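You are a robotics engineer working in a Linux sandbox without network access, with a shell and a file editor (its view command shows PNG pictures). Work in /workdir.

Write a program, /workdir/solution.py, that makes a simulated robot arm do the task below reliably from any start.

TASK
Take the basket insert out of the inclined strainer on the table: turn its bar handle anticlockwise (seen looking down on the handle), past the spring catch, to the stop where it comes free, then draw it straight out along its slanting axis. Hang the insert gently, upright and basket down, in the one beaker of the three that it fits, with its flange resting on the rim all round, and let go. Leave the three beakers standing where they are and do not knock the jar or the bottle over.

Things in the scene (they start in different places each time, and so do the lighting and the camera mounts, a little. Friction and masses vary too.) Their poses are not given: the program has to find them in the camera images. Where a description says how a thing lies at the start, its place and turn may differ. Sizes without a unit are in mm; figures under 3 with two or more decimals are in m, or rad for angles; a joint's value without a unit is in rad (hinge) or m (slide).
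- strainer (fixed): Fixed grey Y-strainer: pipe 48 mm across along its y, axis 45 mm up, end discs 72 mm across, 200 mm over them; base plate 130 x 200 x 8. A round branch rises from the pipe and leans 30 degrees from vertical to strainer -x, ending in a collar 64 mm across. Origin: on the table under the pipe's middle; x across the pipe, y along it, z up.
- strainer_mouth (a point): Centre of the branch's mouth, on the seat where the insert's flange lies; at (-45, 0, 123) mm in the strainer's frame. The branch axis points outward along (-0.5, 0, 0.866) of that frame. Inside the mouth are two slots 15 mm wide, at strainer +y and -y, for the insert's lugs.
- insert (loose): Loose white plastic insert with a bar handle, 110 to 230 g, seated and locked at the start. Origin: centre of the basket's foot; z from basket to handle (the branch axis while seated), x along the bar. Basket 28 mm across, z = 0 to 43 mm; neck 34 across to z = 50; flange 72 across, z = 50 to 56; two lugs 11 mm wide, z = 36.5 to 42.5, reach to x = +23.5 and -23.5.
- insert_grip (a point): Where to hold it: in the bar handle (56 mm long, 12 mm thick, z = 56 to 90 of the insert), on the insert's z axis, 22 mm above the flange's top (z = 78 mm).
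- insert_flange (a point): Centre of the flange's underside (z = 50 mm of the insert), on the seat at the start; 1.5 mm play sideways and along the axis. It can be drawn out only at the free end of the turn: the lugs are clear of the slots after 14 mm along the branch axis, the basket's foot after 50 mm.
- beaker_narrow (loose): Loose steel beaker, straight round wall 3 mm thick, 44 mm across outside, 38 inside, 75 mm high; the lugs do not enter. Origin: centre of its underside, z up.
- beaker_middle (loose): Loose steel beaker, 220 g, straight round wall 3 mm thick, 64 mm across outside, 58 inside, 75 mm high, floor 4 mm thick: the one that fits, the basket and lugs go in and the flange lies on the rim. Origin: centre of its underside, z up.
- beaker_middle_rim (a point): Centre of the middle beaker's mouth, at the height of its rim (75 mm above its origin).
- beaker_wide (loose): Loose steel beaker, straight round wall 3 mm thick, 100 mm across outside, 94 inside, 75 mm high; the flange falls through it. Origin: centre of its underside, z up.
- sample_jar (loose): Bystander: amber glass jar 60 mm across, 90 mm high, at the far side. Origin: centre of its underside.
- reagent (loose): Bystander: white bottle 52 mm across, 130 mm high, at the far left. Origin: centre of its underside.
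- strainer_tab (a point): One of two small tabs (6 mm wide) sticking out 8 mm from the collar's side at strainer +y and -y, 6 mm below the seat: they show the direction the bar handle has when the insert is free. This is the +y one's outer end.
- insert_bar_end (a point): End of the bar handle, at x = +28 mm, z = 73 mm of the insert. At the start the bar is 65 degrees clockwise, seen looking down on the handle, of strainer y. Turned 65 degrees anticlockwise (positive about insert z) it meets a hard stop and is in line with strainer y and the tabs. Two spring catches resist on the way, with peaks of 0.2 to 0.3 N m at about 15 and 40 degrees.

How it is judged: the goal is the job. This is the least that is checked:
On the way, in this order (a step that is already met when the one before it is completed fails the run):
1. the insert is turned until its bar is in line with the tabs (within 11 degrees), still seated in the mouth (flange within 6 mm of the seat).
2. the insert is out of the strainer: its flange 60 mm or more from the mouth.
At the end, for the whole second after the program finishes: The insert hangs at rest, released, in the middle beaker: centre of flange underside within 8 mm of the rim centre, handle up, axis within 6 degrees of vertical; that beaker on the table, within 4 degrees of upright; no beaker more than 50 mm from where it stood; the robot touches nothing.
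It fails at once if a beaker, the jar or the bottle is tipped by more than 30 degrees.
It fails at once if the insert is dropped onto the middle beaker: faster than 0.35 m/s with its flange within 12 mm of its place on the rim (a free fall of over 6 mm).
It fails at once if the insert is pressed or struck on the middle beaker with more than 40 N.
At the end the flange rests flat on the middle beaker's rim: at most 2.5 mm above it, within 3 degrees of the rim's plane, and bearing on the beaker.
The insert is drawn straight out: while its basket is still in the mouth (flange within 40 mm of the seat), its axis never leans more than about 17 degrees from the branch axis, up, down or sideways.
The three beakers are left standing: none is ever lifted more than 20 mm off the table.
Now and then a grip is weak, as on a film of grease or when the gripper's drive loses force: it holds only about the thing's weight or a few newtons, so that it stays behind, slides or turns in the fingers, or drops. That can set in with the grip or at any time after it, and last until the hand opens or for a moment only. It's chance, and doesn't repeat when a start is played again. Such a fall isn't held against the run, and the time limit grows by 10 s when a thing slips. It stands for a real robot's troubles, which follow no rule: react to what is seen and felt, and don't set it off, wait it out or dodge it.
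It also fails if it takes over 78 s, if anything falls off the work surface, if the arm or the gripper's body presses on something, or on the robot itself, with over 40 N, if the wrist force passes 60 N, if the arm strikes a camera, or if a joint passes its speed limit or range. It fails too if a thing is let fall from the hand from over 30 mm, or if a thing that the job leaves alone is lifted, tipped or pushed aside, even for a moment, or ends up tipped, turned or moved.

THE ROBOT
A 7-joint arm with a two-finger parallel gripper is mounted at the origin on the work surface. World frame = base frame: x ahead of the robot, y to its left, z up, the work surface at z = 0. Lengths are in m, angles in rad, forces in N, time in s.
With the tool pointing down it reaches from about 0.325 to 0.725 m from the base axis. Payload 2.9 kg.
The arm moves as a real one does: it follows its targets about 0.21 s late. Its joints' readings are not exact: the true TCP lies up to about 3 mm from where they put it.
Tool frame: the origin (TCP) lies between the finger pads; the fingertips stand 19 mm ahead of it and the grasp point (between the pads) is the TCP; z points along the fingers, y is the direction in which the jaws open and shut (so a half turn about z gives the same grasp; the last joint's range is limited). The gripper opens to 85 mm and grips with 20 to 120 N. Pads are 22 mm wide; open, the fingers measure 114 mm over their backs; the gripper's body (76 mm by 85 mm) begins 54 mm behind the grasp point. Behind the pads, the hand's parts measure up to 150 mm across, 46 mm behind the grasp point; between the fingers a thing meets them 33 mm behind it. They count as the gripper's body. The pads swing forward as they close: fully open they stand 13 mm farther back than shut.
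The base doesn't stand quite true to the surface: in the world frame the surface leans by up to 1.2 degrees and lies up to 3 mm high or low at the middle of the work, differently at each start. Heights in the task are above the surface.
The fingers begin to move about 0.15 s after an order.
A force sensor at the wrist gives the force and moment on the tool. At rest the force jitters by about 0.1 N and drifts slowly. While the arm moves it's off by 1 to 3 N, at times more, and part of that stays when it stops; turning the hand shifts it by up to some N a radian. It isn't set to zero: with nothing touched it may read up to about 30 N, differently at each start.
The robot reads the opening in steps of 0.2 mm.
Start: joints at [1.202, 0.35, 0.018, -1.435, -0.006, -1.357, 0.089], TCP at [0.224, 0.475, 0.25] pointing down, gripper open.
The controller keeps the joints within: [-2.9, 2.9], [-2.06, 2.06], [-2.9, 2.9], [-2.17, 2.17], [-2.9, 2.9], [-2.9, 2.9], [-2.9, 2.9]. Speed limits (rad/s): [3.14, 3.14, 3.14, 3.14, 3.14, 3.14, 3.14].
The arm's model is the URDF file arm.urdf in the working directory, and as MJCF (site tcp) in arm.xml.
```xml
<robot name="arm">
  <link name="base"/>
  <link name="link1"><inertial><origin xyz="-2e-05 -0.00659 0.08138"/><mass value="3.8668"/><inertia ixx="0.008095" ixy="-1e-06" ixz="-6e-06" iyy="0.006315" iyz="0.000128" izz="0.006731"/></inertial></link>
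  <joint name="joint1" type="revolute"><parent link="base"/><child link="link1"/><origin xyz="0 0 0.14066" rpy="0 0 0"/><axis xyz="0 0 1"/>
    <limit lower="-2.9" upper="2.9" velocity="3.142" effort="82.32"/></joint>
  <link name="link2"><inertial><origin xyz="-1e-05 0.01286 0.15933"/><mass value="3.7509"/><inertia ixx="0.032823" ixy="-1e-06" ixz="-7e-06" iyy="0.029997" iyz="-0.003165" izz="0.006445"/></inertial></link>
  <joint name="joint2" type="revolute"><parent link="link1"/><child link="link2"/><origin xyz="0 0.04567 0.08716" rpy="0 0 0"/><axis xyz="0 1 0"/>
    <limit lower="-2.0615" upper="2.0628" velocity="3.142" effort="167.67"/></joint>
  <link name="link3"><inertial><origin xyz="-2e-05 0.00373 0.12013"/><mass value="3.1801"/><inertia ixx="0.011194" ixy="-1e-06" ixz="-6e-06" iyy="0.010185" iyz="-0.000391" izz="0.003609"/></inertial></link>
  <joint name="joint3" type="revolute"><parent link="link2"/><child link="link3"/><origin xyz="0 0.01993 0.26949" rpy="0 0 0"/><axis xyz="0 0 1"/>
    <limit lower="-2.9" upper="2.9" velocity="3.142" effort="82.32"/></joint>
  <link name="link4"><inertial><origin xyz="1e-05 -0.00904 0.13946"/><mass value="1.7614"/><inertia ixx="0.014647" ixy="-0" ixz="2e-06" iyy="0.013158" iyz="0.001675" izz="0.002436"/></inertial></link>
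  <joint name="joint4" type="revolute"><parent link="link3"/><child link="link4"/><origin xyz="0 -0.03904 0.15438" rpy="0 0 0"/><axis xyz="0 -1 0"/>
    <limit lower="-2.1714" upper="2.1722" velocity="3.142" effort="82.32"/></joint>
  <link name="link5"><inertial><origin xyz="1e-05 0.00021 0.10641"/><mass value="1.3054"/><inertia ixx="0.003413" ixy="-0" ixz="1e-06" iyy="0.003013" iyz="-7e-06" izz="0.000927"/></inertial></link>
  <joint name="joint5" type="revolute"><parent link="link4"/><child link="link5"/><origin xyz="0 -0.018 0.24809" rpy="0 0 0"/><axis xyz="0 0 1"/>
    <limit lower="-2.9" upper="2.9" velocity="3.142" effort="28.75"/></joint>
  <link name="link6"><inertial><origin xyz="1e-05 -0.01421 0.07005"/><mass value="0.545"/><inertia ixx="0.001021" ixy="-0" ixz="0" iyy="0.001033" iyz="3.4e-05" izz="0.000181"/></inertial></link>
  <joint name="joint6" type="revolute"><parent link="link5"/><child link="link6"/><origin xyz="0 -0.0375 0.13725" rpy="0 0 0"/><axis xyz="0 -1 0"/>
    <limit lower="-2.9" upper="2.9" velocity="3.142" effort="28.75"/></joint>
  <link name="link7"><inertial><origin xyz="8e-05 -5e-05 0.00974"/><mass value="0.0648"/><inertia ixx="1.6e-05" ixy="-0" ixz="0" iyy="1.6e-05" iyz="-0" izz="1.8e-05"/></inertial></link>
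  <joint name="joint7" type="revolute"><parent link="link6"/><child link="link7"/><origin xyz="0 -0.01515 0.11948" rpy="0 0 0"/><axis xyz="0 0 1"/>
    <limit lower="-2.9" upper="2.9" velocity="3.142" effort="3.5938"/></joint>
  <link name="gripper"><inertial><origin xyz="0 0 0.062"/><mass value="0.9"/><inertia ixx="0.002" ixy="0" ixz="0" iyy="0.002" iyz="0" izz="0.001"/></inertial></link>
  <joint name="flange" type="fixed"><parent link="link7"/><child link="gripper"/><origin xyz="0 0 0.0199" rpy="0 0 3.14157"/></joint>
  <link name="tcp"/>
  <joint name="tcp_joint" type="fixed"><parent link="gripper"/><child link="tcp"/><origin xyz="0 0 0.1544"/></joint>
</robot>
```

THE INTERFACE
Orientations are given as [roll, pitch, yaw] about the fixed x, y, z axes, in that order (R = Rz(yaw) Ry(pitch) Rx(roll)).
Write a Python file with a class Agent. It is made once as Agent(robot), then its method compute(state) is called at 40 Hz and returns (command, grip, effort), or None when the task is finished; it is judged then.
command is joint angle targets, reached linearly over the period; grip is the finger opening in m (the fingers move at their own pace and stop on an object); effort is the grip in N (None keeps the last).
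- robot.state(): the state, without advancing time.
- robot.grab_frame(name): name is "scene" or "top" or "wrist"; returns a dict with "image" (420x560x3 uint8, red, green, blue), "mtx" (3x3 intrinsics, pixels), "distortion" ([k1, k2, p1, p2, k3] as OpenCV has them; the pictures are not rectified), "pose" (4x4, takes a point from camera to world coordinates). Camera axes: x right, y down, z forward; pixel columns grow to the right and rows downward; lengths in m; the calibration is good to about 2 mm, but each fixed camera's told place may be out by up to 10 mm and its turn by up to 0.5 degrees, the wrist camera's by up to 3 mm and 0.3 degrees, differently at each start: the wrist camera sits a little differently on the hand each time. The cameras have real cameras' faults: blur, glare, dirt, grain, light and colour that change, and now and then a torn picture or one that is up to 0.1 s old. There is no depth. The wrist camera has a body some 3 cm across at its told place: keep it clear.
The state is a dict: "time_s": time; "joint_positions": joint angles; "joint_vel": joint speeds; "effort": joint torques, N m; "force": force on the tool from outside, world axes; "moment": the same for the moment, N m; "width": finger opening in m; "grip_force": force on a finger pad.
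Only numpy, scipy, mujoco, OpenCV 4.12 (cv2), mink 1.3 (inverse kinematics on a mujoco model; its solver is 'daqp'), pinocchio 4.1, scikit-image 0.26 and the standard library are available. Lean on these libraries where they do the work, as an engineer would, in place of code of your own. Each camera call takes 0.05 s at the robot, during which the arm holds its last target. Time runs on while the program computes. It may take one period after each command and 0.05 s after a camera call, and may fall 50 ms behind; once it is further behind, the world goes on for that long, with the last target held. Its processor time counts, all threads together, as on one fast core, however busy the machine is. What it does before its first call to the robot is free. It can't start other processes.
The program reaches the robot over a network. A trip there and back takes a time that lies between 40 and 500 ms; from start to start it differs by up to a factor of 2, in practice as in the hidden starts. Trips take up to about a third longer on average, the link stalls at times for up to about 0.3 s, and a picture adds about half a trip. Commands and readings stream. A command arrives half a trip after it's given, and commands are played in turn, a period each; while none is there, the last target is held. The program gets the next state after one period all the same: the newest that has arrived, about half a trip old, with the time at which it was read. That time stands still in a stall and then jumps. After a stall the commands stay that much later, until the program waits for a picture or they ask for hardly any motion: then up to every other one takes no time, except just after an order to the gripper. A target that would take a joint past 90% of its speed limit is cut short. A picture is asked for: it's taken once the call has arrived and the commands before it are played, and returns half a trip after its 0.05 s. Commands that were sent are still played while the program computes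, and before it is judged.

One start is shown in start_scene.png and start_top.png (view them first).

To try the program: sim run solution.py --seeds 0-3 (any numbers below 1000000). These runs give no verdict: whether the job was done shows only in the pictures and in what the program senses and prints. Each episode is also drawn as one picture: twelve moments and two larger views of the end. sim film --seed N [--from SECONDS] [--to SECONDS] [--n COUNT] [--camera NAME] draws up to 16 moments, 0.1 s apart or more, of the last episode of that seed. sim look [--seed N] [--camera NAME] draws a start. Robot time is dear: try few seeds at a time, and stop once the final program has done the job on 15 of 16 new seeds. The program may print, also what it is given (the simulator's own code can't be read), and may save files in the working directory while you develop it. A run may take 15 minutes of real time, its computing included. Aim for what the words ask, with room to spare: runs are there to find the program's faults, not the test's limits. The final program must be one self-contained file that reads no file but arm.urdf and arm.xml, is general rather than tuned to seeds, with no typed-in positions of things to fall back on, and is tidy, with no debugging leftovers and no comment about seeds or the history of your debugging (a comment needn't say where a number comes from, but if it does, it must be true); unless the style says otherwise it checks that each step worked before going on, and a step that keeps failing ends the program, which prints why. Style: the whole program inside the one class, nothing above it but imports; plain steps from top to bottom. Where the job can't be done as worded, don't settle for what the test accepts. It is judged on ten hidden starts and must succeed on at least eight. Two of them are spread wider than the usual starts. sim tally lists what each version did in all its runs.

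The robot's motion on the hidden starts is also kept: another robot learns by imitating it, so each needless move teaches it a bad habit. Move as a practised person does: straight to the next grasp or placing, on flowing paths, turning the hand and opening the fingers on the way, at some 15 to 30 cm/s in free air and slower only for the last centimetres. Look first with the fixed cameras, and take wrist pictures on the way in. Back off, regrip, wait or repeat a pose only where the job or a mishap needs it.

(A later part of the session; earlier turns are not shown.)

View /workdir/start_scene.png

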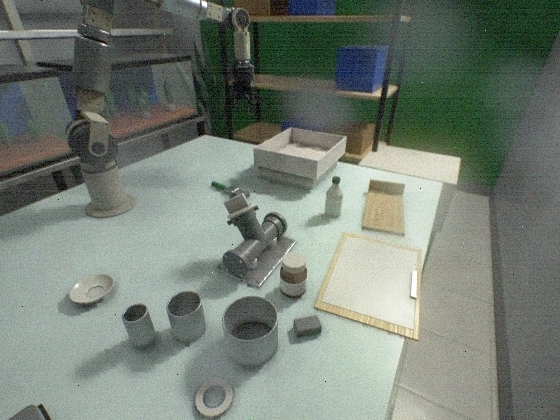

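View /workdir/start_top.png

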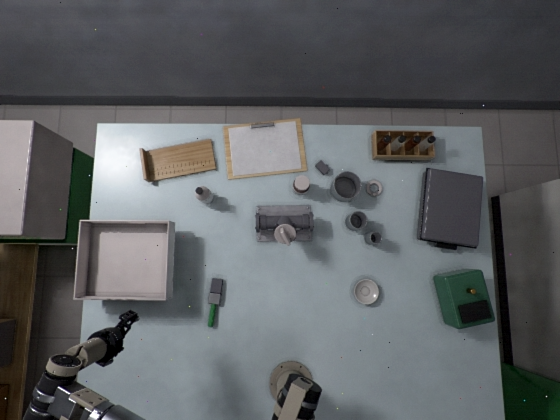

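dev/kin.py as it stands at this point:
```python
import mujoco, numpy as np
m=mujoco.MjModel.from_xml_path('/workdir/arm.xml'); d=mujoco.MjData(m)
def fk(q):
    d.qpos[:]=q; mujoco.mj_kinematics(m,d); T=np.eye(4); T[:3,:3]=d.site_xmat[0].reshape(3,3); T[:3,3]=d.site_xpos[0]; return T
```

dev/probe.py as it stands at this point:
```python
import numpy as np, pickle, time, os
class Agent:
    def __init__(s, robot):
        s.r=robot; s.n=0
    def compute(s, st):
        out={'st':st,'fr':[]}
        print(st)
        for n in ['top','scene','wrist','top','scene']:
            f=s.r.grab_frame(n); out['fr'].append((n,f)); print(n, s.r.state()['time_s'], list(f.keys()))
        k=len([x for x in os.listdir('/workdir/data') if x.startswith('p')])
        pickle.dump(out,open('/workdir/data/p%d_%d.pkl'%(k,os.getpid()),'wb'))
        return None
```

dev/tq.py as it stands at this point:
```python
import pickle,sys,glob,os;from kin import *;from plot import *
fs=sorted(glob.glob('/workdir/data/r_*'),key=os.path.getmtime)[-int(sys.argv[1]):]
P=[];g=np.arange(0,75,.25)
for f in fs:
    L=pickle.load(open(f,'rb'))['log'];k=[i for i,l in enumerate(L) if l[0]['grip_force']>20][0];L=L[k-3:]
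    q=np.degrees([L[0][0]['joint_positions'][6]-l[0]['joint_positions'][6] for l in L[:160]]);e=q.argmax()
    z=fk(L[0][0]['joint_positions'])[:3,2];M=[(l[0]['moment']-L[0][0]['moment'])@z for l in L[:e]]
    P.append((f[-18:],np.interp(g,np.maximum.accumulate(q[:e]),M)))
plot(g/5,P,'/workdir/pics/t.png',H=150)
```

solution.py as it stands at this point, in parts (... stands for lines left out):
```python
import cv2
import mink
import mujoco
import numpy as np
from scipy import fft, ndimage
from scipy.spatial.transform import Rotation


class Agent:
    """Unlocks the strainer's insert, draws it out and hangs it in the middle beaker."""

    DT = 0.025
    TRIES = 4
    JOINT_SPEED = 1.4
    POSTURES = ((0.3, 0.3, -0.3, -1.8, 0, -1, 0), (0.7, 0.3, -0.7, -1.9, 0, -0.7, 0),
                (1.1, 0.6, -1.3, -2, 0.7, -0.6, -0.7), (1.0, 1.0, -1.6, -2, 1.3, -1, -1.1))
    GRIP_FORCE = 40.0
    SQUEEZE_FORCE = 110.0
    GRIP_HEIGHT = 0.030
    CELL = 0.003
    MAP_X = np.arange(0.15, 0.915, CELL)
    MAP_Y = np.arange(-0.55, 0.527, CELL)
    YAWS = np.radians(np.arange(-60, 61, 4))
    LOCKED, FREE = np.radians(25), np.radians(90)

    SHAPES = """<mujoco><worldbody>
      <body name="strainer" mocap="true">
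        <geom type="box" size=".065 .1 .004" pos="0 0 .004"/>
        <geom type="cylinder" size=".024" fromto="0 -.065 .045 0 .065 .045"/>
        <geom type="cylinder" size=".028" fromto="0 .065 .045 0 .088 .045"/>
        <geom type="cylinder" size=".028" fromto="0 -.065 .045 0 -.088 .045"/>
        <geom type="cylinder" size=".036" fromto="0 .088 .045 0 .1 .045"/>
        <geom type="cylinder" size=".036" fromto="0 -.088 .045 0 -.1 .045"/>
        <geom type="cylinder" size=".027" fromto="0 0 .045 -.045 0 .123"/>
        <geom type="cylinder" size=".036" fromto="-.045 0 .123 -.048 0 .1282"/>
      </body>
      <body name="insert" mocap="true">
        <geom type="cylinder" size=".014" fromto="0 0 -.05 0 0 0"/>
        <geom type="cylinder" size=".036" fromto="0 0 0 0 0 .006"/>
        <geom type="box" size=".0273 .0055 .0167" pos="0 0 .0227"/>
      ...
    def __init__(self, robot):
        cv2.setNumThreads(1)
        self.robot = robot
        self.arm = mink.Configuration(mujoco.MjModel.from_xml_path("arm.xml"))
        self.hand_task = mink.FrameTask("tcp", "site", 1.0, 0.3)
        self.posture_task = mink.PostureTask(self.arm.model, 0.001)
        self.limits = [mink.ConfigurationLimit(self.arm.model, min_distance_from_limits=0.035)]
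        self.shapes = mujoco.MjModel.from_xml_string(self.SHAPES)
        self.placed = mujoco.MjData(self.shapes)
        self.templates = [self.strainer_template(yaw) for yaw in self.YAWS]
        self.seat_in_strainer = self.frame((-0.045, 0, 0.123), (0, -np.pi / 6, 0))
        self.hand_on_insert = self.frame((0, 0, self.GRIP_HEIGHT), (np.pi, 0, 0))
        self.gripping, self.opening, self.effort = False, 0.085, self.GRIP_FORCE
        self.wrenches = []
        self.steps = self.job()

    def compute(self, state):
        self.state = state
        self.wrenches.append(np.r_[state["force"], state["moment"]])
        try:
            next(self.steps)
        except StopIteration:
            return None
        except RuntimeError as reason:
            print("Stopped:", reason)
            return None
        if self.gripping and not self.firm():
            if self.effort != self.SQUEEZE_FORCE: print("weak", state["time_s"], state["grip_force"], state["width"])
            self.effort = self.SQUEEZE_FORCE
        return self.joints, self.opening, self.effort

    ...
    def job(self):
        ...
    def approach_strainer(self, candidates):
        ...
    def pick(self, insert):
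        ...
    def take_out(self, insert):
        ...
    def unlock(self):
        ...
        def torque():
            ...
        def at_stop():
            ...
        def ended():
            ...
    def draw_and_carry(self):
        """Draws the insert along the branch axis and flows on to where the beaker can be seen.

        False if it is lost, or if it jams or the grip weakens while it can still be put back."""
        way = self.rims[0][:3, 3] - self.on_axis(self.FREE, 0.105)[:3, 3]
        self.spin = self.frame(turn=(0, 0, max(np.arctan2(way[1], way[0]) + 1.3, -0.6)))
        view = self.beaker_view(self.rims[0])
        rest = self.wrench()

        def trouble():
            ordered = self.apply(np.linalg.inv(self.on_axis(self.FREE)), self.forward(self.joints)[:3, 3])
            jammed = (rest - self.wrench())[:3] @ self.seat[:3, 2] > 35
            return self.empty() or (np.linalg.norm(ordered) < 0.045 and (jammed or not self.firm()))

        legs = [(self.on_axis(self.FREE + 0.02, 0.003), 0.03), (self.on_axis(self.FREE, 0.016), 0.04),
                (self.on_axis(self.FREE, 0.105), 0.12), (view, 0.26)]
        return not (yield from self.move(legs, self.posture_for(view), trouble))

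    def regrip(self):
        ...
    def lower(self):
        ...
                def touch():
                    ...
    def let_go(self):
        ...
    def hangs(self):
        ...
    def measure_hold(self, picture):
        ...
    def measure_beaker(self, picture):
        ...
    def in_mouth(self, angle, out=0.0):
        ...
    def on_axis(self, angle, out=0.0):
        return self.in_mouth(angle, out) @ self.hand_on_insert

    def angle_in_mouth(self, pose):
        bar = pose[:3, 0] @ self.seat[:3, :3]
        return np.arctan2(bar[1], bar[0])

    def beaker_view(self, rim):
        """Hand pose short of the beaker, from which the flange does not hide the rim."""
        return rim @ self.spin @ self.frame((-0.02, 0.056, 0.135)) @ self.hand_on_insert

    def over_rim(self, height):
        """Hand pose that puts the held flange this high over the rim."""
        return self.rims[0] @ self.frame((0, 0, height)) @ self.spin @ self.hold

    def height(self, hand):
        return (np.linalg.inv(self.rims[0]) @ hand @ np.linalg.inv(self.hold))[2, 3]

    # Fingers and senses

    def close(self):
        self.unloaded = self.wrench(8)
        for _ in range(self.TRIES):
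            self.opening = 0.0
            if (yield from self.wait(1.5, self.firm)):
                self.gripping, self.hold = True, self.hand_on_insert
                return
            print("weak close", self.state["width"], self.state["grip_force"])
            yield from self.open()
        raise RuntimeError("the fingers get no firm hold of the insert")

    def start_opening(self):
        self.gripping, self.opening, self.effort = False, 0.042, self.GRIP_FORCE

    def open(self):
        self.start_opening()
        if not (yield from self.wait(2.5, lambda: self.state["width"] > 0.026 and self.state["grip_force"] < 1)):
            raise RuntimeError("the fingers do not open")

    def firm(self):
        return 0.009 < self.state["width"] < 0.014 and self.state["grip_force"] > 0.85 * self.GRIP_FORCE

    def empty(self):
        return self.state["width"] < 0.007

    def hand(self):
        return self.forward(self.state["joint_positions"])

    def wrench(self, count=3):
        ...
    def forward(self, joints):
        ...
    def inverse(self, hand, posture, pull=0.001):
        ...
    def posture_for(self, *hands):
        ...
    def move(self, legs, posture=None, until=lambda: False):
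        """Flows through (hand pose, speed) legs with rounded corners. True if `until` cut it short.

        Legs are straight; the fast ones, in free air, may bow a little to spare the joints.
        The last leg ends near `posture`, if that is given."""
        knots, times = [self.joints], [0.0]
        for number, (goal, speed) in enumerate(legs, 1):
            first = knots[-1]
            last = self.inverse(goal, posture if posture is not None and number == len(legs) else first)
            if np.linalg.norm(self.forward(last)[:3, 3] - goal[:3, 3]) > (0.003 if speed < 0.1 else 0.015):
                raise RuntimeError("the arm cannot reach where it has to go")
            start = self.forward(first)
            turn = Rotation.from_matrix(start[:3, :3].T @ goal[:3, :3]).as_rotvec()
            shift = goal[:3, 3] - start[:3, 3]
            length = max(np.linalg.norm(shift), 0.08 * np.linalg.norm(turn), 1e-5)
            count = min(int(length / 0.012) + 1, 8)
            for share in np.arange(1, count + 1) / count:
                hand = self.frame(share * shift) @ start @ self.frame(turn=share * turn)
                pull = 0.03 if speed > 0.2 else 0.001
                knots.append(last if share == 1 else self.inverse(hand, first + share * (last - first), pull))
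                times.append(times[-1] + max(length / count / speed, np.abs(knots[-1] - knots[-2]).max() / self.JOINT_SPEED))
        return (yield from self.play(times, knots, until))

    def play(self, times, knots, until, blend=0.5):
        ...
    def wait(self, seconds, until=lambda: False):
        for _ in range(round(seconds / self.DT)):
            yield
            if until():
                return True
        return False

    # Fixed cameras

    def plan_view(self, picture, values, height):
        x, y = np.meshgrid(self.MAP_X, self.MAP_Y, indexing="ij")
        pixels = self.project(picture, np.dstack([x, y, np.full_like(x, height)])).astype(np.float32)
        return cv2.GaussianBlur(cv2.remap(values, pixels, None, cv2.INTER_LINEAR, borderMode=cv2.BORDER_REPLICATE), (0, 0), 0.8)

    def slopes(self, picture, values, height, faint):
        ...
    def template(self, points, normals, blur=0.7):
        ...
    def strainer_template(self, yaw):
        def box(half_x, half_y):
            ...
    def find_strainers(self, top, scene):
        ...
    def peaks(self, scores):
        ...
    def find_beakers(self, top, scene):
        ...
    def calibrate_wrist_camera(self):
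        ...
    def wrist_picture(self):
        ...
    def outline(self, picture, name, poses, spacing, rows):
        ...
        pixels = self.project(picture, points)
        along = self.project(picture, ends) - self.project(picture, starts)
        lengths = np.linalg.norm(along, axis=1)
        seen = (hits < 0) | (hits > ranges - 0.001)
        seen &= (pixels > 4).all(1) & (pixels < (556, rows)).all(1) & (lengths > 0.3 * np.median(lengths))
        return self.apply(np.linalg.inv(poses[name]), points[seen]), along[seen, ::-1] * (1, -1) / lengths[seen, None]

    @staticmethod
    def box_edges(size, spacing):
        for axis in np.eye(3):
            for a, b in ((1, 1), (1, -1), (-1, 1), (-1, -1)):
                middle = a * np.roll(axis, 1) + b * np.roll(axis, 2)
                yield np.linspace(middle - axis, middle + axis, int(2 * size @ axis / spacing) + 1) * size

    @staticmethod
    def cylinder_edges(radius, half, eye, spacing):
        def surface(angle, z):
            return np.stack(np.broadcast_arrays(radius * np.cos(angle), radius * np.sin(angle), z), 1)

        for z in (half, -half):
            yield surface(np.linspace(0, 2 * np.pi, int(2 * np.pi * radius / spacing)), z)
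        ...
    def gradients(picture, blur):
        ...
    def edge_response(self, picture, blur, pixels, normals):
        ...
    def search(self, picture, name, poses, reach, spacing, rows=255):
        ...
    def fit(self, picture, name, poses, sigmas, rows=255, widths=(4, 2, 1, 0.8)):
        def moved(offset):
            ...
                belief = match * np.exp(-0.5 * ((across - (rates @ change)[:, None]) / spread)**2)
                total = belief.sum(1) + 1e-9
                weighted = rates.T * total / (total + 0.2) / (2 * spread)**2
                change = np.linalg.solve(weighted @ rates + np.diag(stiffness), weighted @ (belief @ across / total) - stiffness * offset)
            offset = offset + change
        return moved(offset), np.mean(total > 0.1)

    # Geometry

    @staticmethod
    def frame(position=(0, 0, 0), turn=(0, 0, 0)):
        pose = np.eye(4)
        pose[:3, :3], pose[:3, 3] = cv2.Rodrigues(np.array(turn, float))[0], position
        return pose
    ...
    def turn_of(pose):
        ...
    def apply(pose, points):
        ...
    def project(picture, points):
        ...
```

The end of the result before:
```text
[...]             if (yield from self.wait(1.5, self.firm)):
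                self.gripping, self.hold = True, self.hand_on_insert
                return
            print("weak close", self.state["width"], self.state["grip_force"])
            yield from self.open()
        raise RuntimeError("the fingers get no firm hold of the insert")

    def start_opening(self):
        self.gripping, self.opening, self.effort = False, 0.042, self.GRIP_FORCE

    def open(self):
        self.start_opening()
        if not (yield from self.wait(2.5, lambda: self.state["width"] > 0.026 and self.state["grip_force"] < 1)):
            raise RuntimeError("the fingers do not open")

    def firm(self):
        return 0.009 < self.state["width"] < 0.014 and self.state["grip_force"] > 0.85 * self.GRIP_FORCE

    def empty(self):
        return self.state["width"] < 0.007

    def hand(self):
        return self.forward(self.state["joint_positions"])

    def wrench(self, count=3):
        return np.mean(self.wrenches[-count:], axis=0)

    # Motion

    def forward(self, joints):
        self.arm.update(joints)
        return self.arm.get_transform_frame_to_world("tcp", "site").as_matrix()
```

```bash
cd /workdir; python - <<'E'
s=open('solution.py').read()
a=s.index('class Agent:');b=s.index('    SHAPES =')
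s=s[:a]+'''class Agent:
    """Unlocks the strainer's insert, draws it out and hangs it in the middle beaker.

    Poses are 4x4 matrices. The insert's frame is at the centre of its flange's underside, the
    seat's at the centre of the strainer's mouth and a beaker's at the centre of its rim.
    Steps that take time are generators: each `yield` sends one command."""

    DT = 0.025
    TRIES = 4
    LOCKED, FREE = np.radians(25), np.radians(90)  # the bar's angle about the branch axis
    GRIP_HEIGHT = 0.030  # of the TCP over the flange's underside
    GRIP_FORCE, SQUEEZE_FORCE = 40.0, 110.0
    JOINT_SPEED = 1.4
    # Arm postures with the elbow ever farther to the left; joints 1 and 7 are relative to the goal.
    POSTURES = ((0.3, 0.3, -0.3, -1.8, 0, -1, 0), (0.7, 0.3, -0.7, -1.9, 0, -0.7, 0),
                (1.1, 0.6, -1.3, -2, 0.7, -0.6, -0.7), (1.0, 1.0, -1.6, -2, 1.3, -1, -1.1))

    # The grid over the arm's reach in which the fixed cameras' pictures are searched.
    CELL = 0.003
    MAP_X, MAP_Y = np.arange(0.15, 0.915, CELL), np.arange(-0.55, 0.527, CELL)
    YAWS = np.radians(np.arange(-60, 61, 4))
    RING = np.exp(2j * np.pi * np.arange(90) / 90)

    # Shapes whose edges are fitted to pictures. Bevelled parts are a little undersize.
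    CLEAR_ROWS = 255  # the fingers hide the wrist picture below this row
'''+s[b:]
a=s.index('        if self.gripping and not self.firm():');b=s.index('    # Places')
s=s[:a]+'''        if self.gripping and not self.firm() and not self.slipping():
            print(f"The grip weakened at {state['time_s']:.1f} s: squeezing harder.")
            self.effort = self.SQUEEZE_FORCE
        return self.joints, self.opening, self.effort

    # The job

    def job(self):
        self.joints = np.array(self.state["joint_positions"])
        top, scene = self.robot.grab_frame("top"), self.robot.grab_frame("scene")
        self.calibrate_wrist_camera()
        self.rim, *other_rims = self.find_beakers(top, scene)
        yield from self.approach_strainer(self.find_strainers(top, scene))
        yield from self.take_out()
        yield from self.sight_beaker(other_rims)
        yield from self.set_on_rim()
        yield from self.let_go()
        self.check_hanging()
        print("Done: the insert hangs in the middle beaker.")

    def approach_strainer(self, candidates):
        """Flies to a point on the branch axis and measures the strainer from there."""
        for guess in candidates:
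            self.seat = guess @ self.seat_in_strainer
            view = self.on_axis(self.LOCKED, 0.1)
            posture = self.posture_for(self.on_axis(self.FREE), self.on_axis(self.LOCKED, 0.04), view)
            yield from self.move([(view, 0.27)], posture)
            yield from self.wait(0.15)
            for _ in range(2):
                picture = self.wrist_picture()
                strainer, _ = self.search(picture, {"strainer": guess}, 0.04, 0.002)
                strainer, support = self.fit(picture, {"strainer": strainer}, (0.01, 0.01, 0.005, 0.015, 0.015, 0.1))
                if support > 0.33:
                    self.strainer, self.seat = strainer, strainer @ self.seat_in_strainer
                    return
        raise RuntimeError("the wrist camera cannot make out the strainer")

    def take_out(self):
        """Grips, unlocks and draws the insert and carries it to the beaker, afresh if it slips."""
        insert, seated = self.in_mouth(self.LOCKED), True
        for _ in range(self.TRIES):
            yield from self.pick(insert)
            if seated:
                yield from self.unlock()
                insert = self.in_mouth(self.FREE)
            if (yield from self.draw_and_carry(insert, seated)):
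                return
            yield from self.put_back(insert)
            insert, seated = yield from self.look_in_mouth()
        raise RuntimeError("the insert does not come out of the strainer")

    def pick(self, insert):
        """Comes down the insert's axis and grips the bar."""
        self.start_opening()
        legs = [(insert @ self.frame((0, 0, out)) @ self.hand_on_insert, speed)
                for out, speed in ((0.05, 0.18), (0.012, 0.12), (0, 0.05))]
        rest = self.wrench()
        if (yield from self.move(legs, until=lambda: np.linalg.norm((self.wrench() - rest)[:3]) > 15)):
            yield from self.move([(self.hand() @ self.frame((0, 0, -0.03)), 0.1)])
            raise RuntimeError("the hand met something on its way to the bar")
        self.unloaded = self.wrench(8)
        yield from self.close()

    def unlock(self):
        """Turns the bar to its stop, taking a fresh hold if the grip gives way."""
        for _ in range(self.TRIES):
            if (yield from self.turn_to_stop()):
                return
            angle = min(self.angle_in_mouth(self.forward(self.joints)), self.FREE)
            yield from self.open()
            yield from self.move([(self.on_axis(angle), 0.08)])
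            yield from self.close()
        raise RuntimeError("the insert does not turn to its stop")

    def turn_to_stop(self):
        """Rolls the last joint over the catches. True once the stop is felt with a sound grip."""
        def torque():
            return -self.wrench()[3:] @ self.seat[:3, 2]

        def ended():
            nonlocal friction
            if self.angle_in_mouth(self.hand()) < self.FREE - 0.06:
                friction = torque()
            return self.slipping() or torque() > friction + 0.15

        friction = torque()
        start = self.angle_in_mouth(self.forward(self.joints))
        angles = np.maximum(start, [start, self.FREE - 0.02, self.FREE + 0.045, self.FREE + 0.14])
        times = np.r_[0, np.cumsum(np.diff(angles) / (1.0, 0.3, 0.05) + 1e-3)]
        knots = self.joints - np.outer(angles - start, np.eye(7)[6])
        felt = (yield from self.play(times, knots, ended)) or (yield from self.wait(0.8, ended))
        return felt and not self.slipping()

    def draw_and_carry(self, insert, seated):
        """Draws the insert along the branch axis and flows on to where the beaker can be seen.

        False if it is lost, or if it jams or slips while it is still over the mouth."""
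        def trouble():
            jammed = (self.unloaded - self.wrench())[:3] @ self.seat[:3, 2] > 25
            return self.empty() or (self.over_mouth() and (jammed or self.slipping()))

        angle = self.angle_in_mouth(insert)
        clear = self.on_axis(angle, 0.105)
        way = self.rim[:3, 3] - clear[:3, 3]
        # The hand turns so that its camera has the beaker beside the flange as it comes up.
        self.spin = self.frame(turn=(0, 0, max(np.arctan2(way[1], way[0]) + 1.3, -0.6)))
        legs = [(clear, 0.12), (self.beaker_view(), 0.26)]
        if seated:
            legs = [(self.on_axis(angle + 0.02, 0.003), 0.03), (self.on_axis(angle, 0.016), 0.04)] + legs
        return not (yield from self.move(legs, self.posture_for(self.beaker_view()), trouble))

    def put_back(self, insert):
        """Sets the insert down where it was gripped, if it is still in the fingers, and opens them."""
        def stopped():
            return self.empty() or (self.wrench() - self.unloaded)[:3] @ self.seat[:3, 2] > 6

        if not (yield from self.wait(0.4, self.empty)):
            self.measure_hold(self.wrist_picture())
            legs = [(insert @ self.frame((0, 0, out)) @ self.hold, speed) for out, speed in ((0.005, 0.04), (-0.002, 0.008))]
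            yield from self.move(legs, until=stopped)
            yield from self.wait(0.3, stopped)
        yield from self.open()

    def look_in_mouth(self):
        """Backs off and finds the insert in the strainer again: its pose and whether it is seated."""
        yield from self.move([(self.on_axis(self.FREE, 0.11), 0.18 if self.over_mouth() else 0.26)])
        yield from self.wait(0.2)
        for _ in range(2):
            picture = self.wrist_picture()
            guesses = [self.in_mouth(self.FREE + turn, out) for turn in (0, -0.15, -0.3) for out in (0, 0.0135, 0.025, 0.04)]
            guess, _ = max((self.search(picture, {"insert": pose}, 0.006, 0.001) for pose in guesses), key=lambda found: found[1])
            insert, support = self.fit(picture, {"insert": guess}, (0.003, 0.003, 0.005, 0.03, 0.03, 0.1))
            offset = self.apply(np.linalg.inv(self.seat), insert[:3, 3])
            if support > 0.5 and offset[2] > -0.007:
                seated = offset[2] < 0.007
                angle = self.angle_in_mouth(insert)
                return self.in_mouth(min(angle, self.FREE) if seated else angle, 0 if seated else offset[2]), seated
        raise RuntimeError("the insert fell outside the strainer, where it cannot be gripped by its bar")

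    def sight_beaker(self, other_rims):
        """Measures the held insert and the beaker in one picture, so that the camera's errors cancel."""
        up = self.strainer[:3, 2]
        while True:
            yield from self.wait(0.2)
            guess = self.frame((0, 0, 0.075 - (self.rim[:3, 3] - self.strainer[:3, 3]) @ up)) @ self.rim
            for _ in range(3):
                picture = self.wrist_picture()
                self.measure_hold(picture)
                insert = picture["hand"] @ np.linalg.inv(self.hold)
                rim, _ = self.search(picture, {"beaker": guess, "insert": insert}, 0.04, 0.0015)
                rim, support = self.fit(picture, {"beaker": rim, "insert": insert}, (0.01, 0.01, 0.006, 0.008, 0.008, 1e-4))
                if support > 0.47:
                    self.rim = rim
                    return
            if not other_rims:
                raise RuntimeError("the wrist camera cannot make out the middle beaker")
            self.rim, *other_rims = other_rims
            yield from self.move([(self.beaker_view(), 0.25)], self.posture_for(self.beaker_view()))

    def set_on_rim(self):
        """Lowers the insert until its flange bears on the rim, or until it has slid out of the fingers."""
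        for _ in range(self.TRIES):
            felt = yield from self.lower()
            if self.empty():
                return
            hand = self.hand()
            if felt and abs(self.height(hand)) > 0.005:
                yield from self.move([(hand, 0.05)])
                self.measure_hold(self.wrist_picture())
            if felt and abs(self.height(hand)) <= 0.005:
                return
            yield from self.move([(self.over_rim(0.08), 0.15), (self.beaker_view(), 0.18)])
            yield from self.sight_beaker([])
        raise RuntimeError("the flange cannot be set on the middle beaker's rim")

    def lower(self):
        """Goes down into the beaker, slowly for longer if the insert may be sliding. True at a touch."""
        def touch():
            nonlocal rest
            if self.height(self.hand()) > 0.025 and len(self.wrenches) > begun + 20:
                rest = np.median(self.wrenches[-20:], axis=0)
            return self.empty() or (self.wrench() - rest)[2] > 4

        def descend(stages, until):
            now = self.height(self.forward(self.joints))
            return self.move([(self.over_rim(height), speed) for height, speed in stages if height < now], until=until)

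        rest, begun = self.wrench(8), len(self.wrenches)
        if not self.slipping():
            stages = ((0.075, 0.18), (0.02, 0.09), (0.006, 0.04), (0.002, 0.012), (-0.007, 0.003))
            yield from descend(stages, lambda: touch() or self.slipping())
        if self.slipping() and not touch():
            lowest = self.GRIP_HEIGHT - self.hold[2, 3] - 0.009
            yield from descend(((0.075, 0.18), (0.025, 0.09), (lowest, 0.008)), touch)
        return touch() or (yield from self.wait(0.8, touch))

    def let_go(self):
        yield from self.open()
        yield from self.move([(self.rim @ self.frame((0, 0, 0.085)) @ self.spin @ self.hand_on_insert, 0.16)])
        yield from self.wait(0.1)

    def check_hanging(self):
        for _ in range(3):
            picture = self.wrist_picture()
            insert, _ = self.search(picture, {"insert": self.rim @ self.spin}, 0.006, 0.001)
            insert, support = self.fit(picture, {"insert": insert}, (0.005, 0.005, 0.005, 0.02, 0.02, 0.1))
            offset = insert[:3, 3] - self.rim[:3, 3]
            if support > 0.45 and np.linalg.norm(offset[:2]) < 0.006 and abs(offset[2]) < 0.008:
                return
        raise RuntimeError("the insert is not seen hanging in the middle beaker")

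    def measure_hold(self, picture):
        """Finds how the insert sits in the fingers, as it may have slid or swung."""
        swings = (0, -0.1, 0.1, -0.2, 0.2) if self.slipping() else (0,)
        guesses = [picture["hand"] @ self.frame((0, 0, slide), (0, swing, 0)) @ np.linalg.inv(self.hand_on_insert)
                   for slide in np.arange(-0.004, 0.025, 0.004) for swing in swings]
        guess, _ = max((self.search(picture, {"insert": pose}, 0.001, 0.001) for pose in guesses), key=lambda found: found[1])
        sigmas = (0.003, 0.002, 0.003, 0.005, 0.03 if self.slipping() else 0.005, 0.005)
        insert, support = self.fit(picture, {"insert": guess}, sigmas, widths=(2, 1, 0.8))
        if support > 0.25:
            self.hold = np.linalg.inv(insert) @ picture["hand"]

'''+s[b:]
s=s.replace('''    def beaker_view(self, rim):''','''    def over_mouth(self):
        """Whether the hand's target is still on the straight part of the draw."""
        return np.linalg.norm(self.forward(self.joints)[:3, 3] - self.on_axis(self.FREE)[:3, 3]) < 0.06

    def beaker_view(self):''').replace("return rim @ self.spin @ self.frame((-0.02","return self.rim @ self.spin @ self.frame((-0.02").replace("self.rims[0]","self.rim")
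s=s.replace('''    def height(self, hand):
''','''    def height(self, hand):
        """Height of the held flange over the rim at this hand pose."""
''')
a=s.index('    def close(self):');b=s.index('    def start_opening')
s=s[:a]+'''    def close(self):
        for _ in range(self.TRIES):
            self.opening = 0.0
            yield from self.wait(2.0, lambda: self.state["width"] < 0.014)
            if self.firm() or (yield from self.wait(0.4, self.firm)):
                self.gripping, self.hold = True, self.hand_on_insert
                return
            print(f"No firm grip at {self.state['time_s']:.1f} s: gripping again.")
            yield from self.open()
        raise RuntimeError("the fingers get no firm hold of the bar")

'''+s[b:]
s=s.replace('''    def empty(self):''','''    def slipping(self):
        """Whether the present grip has been felt to weaken."""
        return self.effort == self.SQUEEZE_FORCE

    def empty(self):''')
s=s.replace('''        knots, times = [self.joints], [0.0]''','''        knots, times = [self.joints], [0.0]''')

a=s.index('    # Fixed cameras');b=s.index('    @staticmethod\n    def box_edges')
s=s[:a]+'''    # Fixed cameras. Points and directions on the grid are complex numbers, x + iy.

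    def find_strainers(self, top, scene):
        """The likeliest strainer poses, best first: plate, pipe and flange must all match."""
        levels = np.log(cv2.medianBlur(top["image"], 3).astype(np.float32) + 20)
        light = levels.mean(2)
        tint = cv2.GaussianBlur(levels[..., 1] - levels[..., 0], (0, 0), 1)  # shows no shadows
        shade = self.plan_view(top, light, 0.09)
        fields = fft.fft2(np.complex64([self.slopes(top, tint, 0.006, 0.01), self.slopes(top, light, 0.006)**2,
                                        self.slopes(top, light, 0.045), self.slopes(top, light, 0.128),
                                        np.clip((shade - np.median(shade)) / 0.5, -1, 0)]))
        scores = []
        for templates in self.templates:
            cues = fields * templates
            plate, pipe, flange = np.maximum(fft.ifft2([cues[0] + cues[1], cues[2], cues[3] + cues[4]]).real, 0)
            scores.append(plate * pipe * flange)
        ranked = []
        for i, j in self.peaks(np.max(scores, axis=0)):
            by_yaw = [score[i, j] for score in scores]
            strainer = self.frame((self.MAP_X[i], self.MAP_Y[j], 0), (0, 0, self.YAWS[np.argmax(by_yaw)]))
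            _, match = self.search(scene, {"strainer": strainer}, 0.03, 0.003, rows=416)
            ranked.append((max(by_yaw) * match, strainer))
        return [strainer for _, strainer in sorted(ranked, key=lambda entry: -entry[0])]

    def find_beakers(self, top, scene):
        """The likeliest rims of the middle beaker, best first: dark circles of its size in both views."""
        matches = []
        for picture, radius in ((top, 0.031), (scene, 0.030)):
            light = np.log(cv2.medianBlur(picture["image"], 3).mean(2, dtype=np.float32) + 20)
            field = fft.fft2(self.slopes(picture, light, 0.075))
            matches.append(fft.ifft2(field * self.template(radius * self.RING, self.RING, blur=0)).real)
        scores = matches[0] + ndimage.maximum_filter(matches[1], 19)  # the two cameras may disagree by 27 mm
        return [self.frame((self.MAP_X[i], self.MAP_Y[j], 0.075)) for i, j in self.peaks(scores)]

    def strainer_templates(self, yaw):
        """What `find_strainers` expects in each of its fields for a strainer at this yaw."""
        def box(half_x, half_y):
            along_x, along_y = np.arange(-half_x, half_x, 0.001), np.arange(-half_y, half_y, 0.001)
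            points = np.r_[half_x + 1j * along_y, along_x + 1j * half_y]
            normals = np.r_[np.ones_like(along_y), 1j * np.ones_like(along_x)]
            return np.r_[points, -points] * turn, np.r_[normals, -normals] * turn

        turn = np.exp(1j * yaw)
        plate, outward = box(0.065, 0.1)
        flange = 0.031 * self.RING.real + 0.036j * self.RING.imag
        disc = (flange * np.linspace(0.2, 0.8, 7)[:, None]).ravel()
        pipe = (np.linspace(-0.01, 0.02, 10)[:, None] + 1j * np.linspace(-0.095, 0.095, 64)).ravel()
        return np.array([self.template(plate, 0.7 * outward), self.template(plate, 0.7 * outward**2),
                         self.template(*box(0.026, 0.1)), self.template((flange - 0.048) * turn, -self.RING * turn),
                         self.template((disc - 0.048) * turn, 1) - self.template(pipe * turn, 1)])

    def template(self, points, values, blur=0.7):
        """The spectrum that correlates a field with these values at these points."""
        image = np.zeros((len(self.MAP_X), len(self.MAP_Y)), np.complex64)
        cells = tuple(np.round(part / self.CELL).astype(int) for part in (points.real, points.imag))
        np.add.at(image, cells, values / len(points))
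        return np.conj(ndimage.fourier_gaussian(fft.fft2(image), blur)).astype(np.complex64)

    def plan_view(self, picture, values, height):
        x, y = np.meshgrid(self.MAP_X, self.MAP_Y, indexing="ij")
        pixels = self.project(picture, np.dstack([x, y, np.full_like(x, height)])).astype(np.float32)
        plan = cv2.remap(values, pixels, None, cv2.INTER_LINEAR, borderMode=cv2.BORDER_REPLICATE)
        return cv2.GaussianBlur(plan, (0, 0), 0.8)

    def slopes(self, picture, values, height, faint=0.03):
        """Edge directions in the plane at this height, of unit length unless the edge is faint."""
        dx, dy = np.gradient(self.plan_view(picture, values, height))
        return (dx + 1j * dy) / np.sqrt(dx**2 + dy**2 + faint**2)

    def peaks(self, scores):
        distance = np.hypot(self.MAP_X[:, None], self.MAP_Y)
        cells = np.argwhere((scores == ndimage.maximum_filter(scores, 21)) & (distance > 0.28) & (distance < 0.82))
        return cells[np.argsort(-scores[tuple(cells.T)])[:3]]

    # Wrist camera and edge fitting. In `bodies` the first is sought; any others only hide parts of it.

    def calibrate_wrist_camera(self):
        """Corrects the camera's place on the hand by where it sees the open pads, if they show clearly."""
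        for _ in range(2):
            picture = self.robot.grab_frame("wrist")
            hand = self.forward(self.robot.state()["joint_positions"])
            self.mount = self.told_mount = np.linalg.inv(hand) @ picture["pose"]
            pads, _ = self.search(picture, {"pads": hand}, 0.004, 0.0005, rows=350)
            pads, support = self.fit(picture, {"pads": pads}, (0.003, 0.003, 0.002, 1e-4, 1e-4, 1e-4), 350, (2, 1))
            if support > 0.35:
                self.mount = np.linalg.inv(pads) @ picture["pose"]
                return

    def wrist_picture(self):
        picture = dict(self.robot.grab_frame("wrist"))
        picture["hand"] = picture["pose"] @ np.linalg.inv(self.told_mount)
        picture["pose"] = picture["hand"] @ self.mount
        return picture

    def search(self, picture, bodies, reach, spacing, rows=CLEAR_ROWS):
        """Shifts a body over a level grid. Returns the pose whose outline matches best, and the match."""
        pose = next(iter(bodies.values()))
        points, normals = self.outline(picture, bodies, 0.006, rows)
        if len(points) < 10:
            return pose, 0.0
        pixels = self.project(picture, points)
        rates = np.stack([self.project(picture, points + 0.001 * axis) - pixels for axis in np.eye(3)], 1) / 0.001
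        span = np.arange(-reach, reach + 1e-6, spacing)
        shifts = np.stack(np.meshgrid(span, span, [0]), -1).reshape(-1, 3)
        scores = self.edge_response(picture, 1.5, pixels[:, None] + shifts @ rates, normals)[1].mean(0)
        return self.frame(shifts[scores.argmax()]) @ pose, scores.max()

    def fit(self, picture, bodies, sigmas, rows=CLEAR_ROWS, widths=(4, 2, 1, 0.8)):
        """Pulls a body's outline onto nearby edges. Returns its pose and the share of the outline found.

        `sigmas` say how far it may shift and turn along its own axes, `widths` how far off, in pixels,
        an edge still counts in each round."""
        def moved(offset):
            return guess @ self.frame(offset[:3], offset[3:])

        name, guess = next(iter(bodies.items()))
        offset, stiffness = np.zeros(6), np.array(sigmas)**-2.0
        for width in widths:
            points, normals = self.outline(picture, {**bodies, name: moved(offset)}, 0.003, rows)
            if len(points) < 10:
                return guess, 0.0
            pixels = self.project(picture, points)
            points = self.apply(np.linalg.inv(moved(offset)), points)
            nudged = [self.project(picture, self.apply(moved(offset + 1e-4 * axis), points)) for axis in np.eye(6)]
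            rates = ((nudged - pixels) * normals).sum(2).T / 1e-4
            across = np.linspace(-3 * width, 3 * width, 41)
            samples = pixels[:, None] + across[:, None] * normals[:, None]
            strength, match = self.edge_response(picture, 0.8, samples, normals)
            strength = cv2.GaussianBlur(strength, (5, 1), 0)
            match *= (strength == ndimage.maximum_filter1d(strength, 3)) * strength / (strength + 0.04)
            match[:, [0, -1]] = 0
            change = np.zeros(6)
            for spread in width * np.geomspace(1, 0.6, 8):
                belief = match * np.exp(-0.5 * ((across - (rates @ change)[:, None]) / spread)**2)
                total = belief.sum(1) + 1e-9
                weighted = rates.T * total / (total + 0.2) / (2 * spread)**2
                pull = weighted @ (belief @ across / total) - stiffness * offset
                change = np.linalg.solve(weighted @ rates + np.diag(stiffness), pull)
            offset = offset + change
        return moved(offset), np.mean(total > 0.1)

    def outline(self, picture, bodies, spacing, rows):
        """World points on a body's visible edges, and the edges' normals in the picture."""
        model, data = self.shapes, self.placed
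        data.mocap_pos[:] = (0, 0, -9)
        for name, pose in bodies.items():
            index = model.body(name).mocapid[0]
            data.mocap_pos[index] = pose[:3, 3]
            mujoco.mju_mat2Quat(data.mocap_quat[index], pose[:3, :3].ravel())
        mujoco.mj_kinematics(model, data)
        eye = picture["pose"][:3, 3].copy()
        curves = []
        for geom in np.flatnonzero(model.geom_bodyid == model.body(next(iter(bodies))).id):
            axes, centre = data.geom_xmat[geom].reshape(3, 3), data.geom_xpos[geom]
            size = model.geom_size[geom] + 5e-5  # so that rays graze past the surface
            if model.geom_type[geom] == mujoco.mjtGeom.mjGEOM_BOX:
                edges = self.box_edges(size, spacing)
            else:
                edges = self.cylinder_edges(*size[:2], (eye - centre) @ axes, spacing)
            curves += [edge @ axes.T + centre for edge in edges]
        starts, ends = np.vstack([curve[:-1] for curve in curves]), np.vstack([curve[1:] for curve in curves])
        points = (starts + ends) / 2
        ranges = np.linalg.norm(points - eye, axis=1)
        rays, struck = (points - eye) / ranges[:, None], np.empty(1, np.int32)
        hits = np.array([mujoco.mj_ray(model, data, eye, ray, None, 1, -1, struck) for ray in rays])
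        pixels = self.project(picture, points)
        along = self.project(picture, ends) - self.project(picture, starts)
        lengths = np.linalg.norm(along, axis=1)
        seen = ((hits < 0) | (hits > ranges - 0.001)) & (lengths > 0.3 * np.median(lengths))
        seen &= (pixels > 4).all(1) & (pixels < (picture["image"].shape[1] - 4, rows)).all(1)
        return points[seen], along[seen, ::-1] * (1, -1) / lengths[seen, None]

'''+s[b:]
a=s.index('    @staticmethod\n    def gradients');b=s.index('    # Geometry')
s=s[:a]+'''    @staticmethod
    def gradients(picture, blur):
        """Gradients of brightness and tint, along x and then along y; kept with the picture."""
        key = ("gradients", blur)
        if key not in picture:
            image = cv2.medianBlur(picture["image"], 3).astype(np.float32) + 10
            image = 2 * np.sqrt(image / np.median(image[::8, ::8]))
            image = cv2.GaussianBlur(cv2.transform(image, np.float32([[1, 1, 1], [-4, 4, 0]]) / 3), (0, 0), blur)
            picture[key] = np.dstack([cv2.Sobel(image, -1, 1, 0, scale=0.125), cv2.Sobel(image, -1, 0, 1, scale=0.125)])
        return picture[key]

    def edge_response(self, picture, blur, pixels, normals):
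        """The strength of the edge across each normal, and how well it lines up, from 0 to 1."""
        slope = cv2.remap(self.gradients(picture, blur), pixels.astype(np.float32), None, cv2.INTER_LINEAR)
        nx, ny = np.float32(normals).T[:, :, None, None]
        across = ((slope[..., :2] * nx + slope[..., 2:] * ny)**2).sum(2)
        along = ((slope[..., :2] * ny - slope[..., 2:] * nx)**2).sum(2)
        return np.sqrt(across), across / (across + 4 * along + 0.012**2)

'''+s[b:]
a=s.index('    @staticmethod\n    def turn_of');b=s.index('    @staticmethod\n    def apply')
s=s[:a]+s[b:]
s=s.replace("self.strainer_template(yaw)","self.strainer_templates(yaw)")
open('solution.py','w').write(s)
s=open('dev/wrap.txt').read()
s=s.replace("    def compute(s, st):","""    def fit(s, pic, bodies, *a, **k):
        T, sup = _Base.fit(s, pic, bodies, *a, **k); n, G = next(iter(bodies.items()))
        ref = {'pads': s.forward(s.joints), 'insert': None}.get(n, np.eye(4))
        if ref is None: ref = pic['hand'] @ np.linalg.inv(s.hand_on_insert) if s.gripping else (s.rim if np.linalg.norm(T[:3,3]-s.rim[:3,3])<.05 else s.seat)
        D = np.linalg.inv(ref) @ T
        print('%.1f' % s.state['time_s'], n, (D[:3, 3] * 1e3).round(1), np.degrees(D[:2, 2]).round(1), round(sup, 2)); return T, sup
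    def turn_to_stop(s):
        r = yield from _Base.turn_to_stop(s); print('%.1f turned' % s.state['time_s'], r, round(np.degrees(s.angle_in_mouth(s.hand())), 1)); return r
    def lower(s):
        r = yield from _Base.lower(s); print('%.1f touch' % s.state['time_s'], r, round(s.height(s.hand()) * 1e3, 1)); return r
    def compute(s, st):""")
open('dev/wrap.txt','w').write(s)
E
sed -i 's/s.rims\[0\]/s.rim/g' dev/inj.txt
cat > dev/n1.py <<'E'
import pickle,glob,numpy as np;from kin import fk
for f in glob.glob('/workdir/data/r_*'):
    L=pickle.load(open(f,'rb'))['log'];g=np.array([l[0]['grip_force'] for l in L]);i=np.flatnonzero(g>20)
    if not len(i):continue
    z=np.array([fk(l[0]['joint_positions'])[2,3] for l in L]);F=np.array([l[0]['force'][2] for l in L]);e=i[-1]
    if z[e]>.12:continue
    top=np.flatnonzero(z[:e]>z[e]+.12)[-1];k=np.flatnonzero(z[:e]>z[e]+.025)[-1];c=np.flatnonzero(z[:e]>z[e]+.002)[-1]
    m=np.convolve(F,np.ones(3)/3)[:len(F)]
    print(f[-18:],'early %.1f late %.1f'%(max(m[j]-np.median(F[j-20:j]) for j in range(top,k)),(m[k:c]-np.median(F[k-20:k])).max()),'fixed %.1f'%(m[top-10:k].max()-F[top-30:top-22].mean()))
E
cd dev; python n1.py; cat > e1.py <<'E'
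import sys,os,pickle,glob,numpy as np;os.chdir('/workdir');sys.path.insert(0,'.')
from solution import *
np.set_printoptions(precision=1,suppress=True)
for f in sorted(glob.glob('data/drop*')):
    o=pickle.load(open(f,'rb'));W=[x for x in o['fr'] if x[0]=='wrist']
    class R:
        q=[W[0],W[1],W[-1],W[-1]]
        def grab_frame(s,n):s.c=s.q.pop(0);return s.c[1]
        def state(s):return s.c[2]
    a=Agent(R());a.calibrate_wrist_camera();a.move=a.wait=lambda*k:iter(());a.joints=W[0][2]['joint_positions']
    list(a.approach_strainer(a.find_strainers(o['fr'][0][1],o['fr'][1][1])))
    of=a.fit
    def fit(*k):
        T,s=of(*k);print(f,(np.linalg.inv(a.seat)@T)[:3,3]*1e3,round(s,2));return T,s
    a.fit=fit
    try:list(a.look_in_mouth());print('FALSE POSITIVE')
    except RuntimeError as e:pass
E
python e1.py
```

```text
a/r_1.03_-6.66.pkl early 0.8 late 0.4 fixed 0.6
/r_-3.62_-2.42.pkl early 0.9 late 0.3 fixed 0.8
a/r_1.95_-6.52.pkl early 0.9 late 0.5 fixed 1.2
/r_-8.22_-0.71.pkl early 0.7 late 0.6 fixed 1.3
a/r_1.58_-8.19.pkl early 0.6 late 0.7 fixed 1.1
ta/r_3.30_0.01.pkl early 1.3 late 0.6 fixed 1.4
a/r_-0.15_0.32.pkl early 0.8 late 0.0 fixed 0.6
ta/r_3.64_6.97.pkl early 0.5 late 0.5 fixed 1.3
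a/r_-3.63_9.28.pkl early 0.8 late 0.7 fixed 0.8
a/r_2.35_12.09.pkl early 0.8 late 0.1 fixed 1.1
/r_-0.27_-2.52.pkl early 0.5 late -0.1 fixed 0.5
data/drop1.pkl [-3.6  3.3 43.4] 0.24
data/drop1.pkl [-3.6  3.3 43.4] 0.24
data/drop2.pkl [-3.7  2.6 39.9] 0.26
data/drop2.pkl [-3.7  2.6 39.9] 0.26
data/drop3.pkl [-2.3 -3.6  3.4] 0.28
data/drop3.pkl [-2.3 -3.6  3.4] 0.28
data/drop4.pkl [-5.4  0.5 31. ] 0.19
data/drop4.pkl [-5.4  0.5 31. ] 0.19
data/drop5.pkl [-3.2  1.5 41.6] 0.22
data/drop5.pkl [-3.2  1.5 41.6] 0.22
data/drop6.pkl [-3.5  3.9 44.1] 0.16
data/drop6.pkl [-3.5  3.9 44.1] 0.16
```

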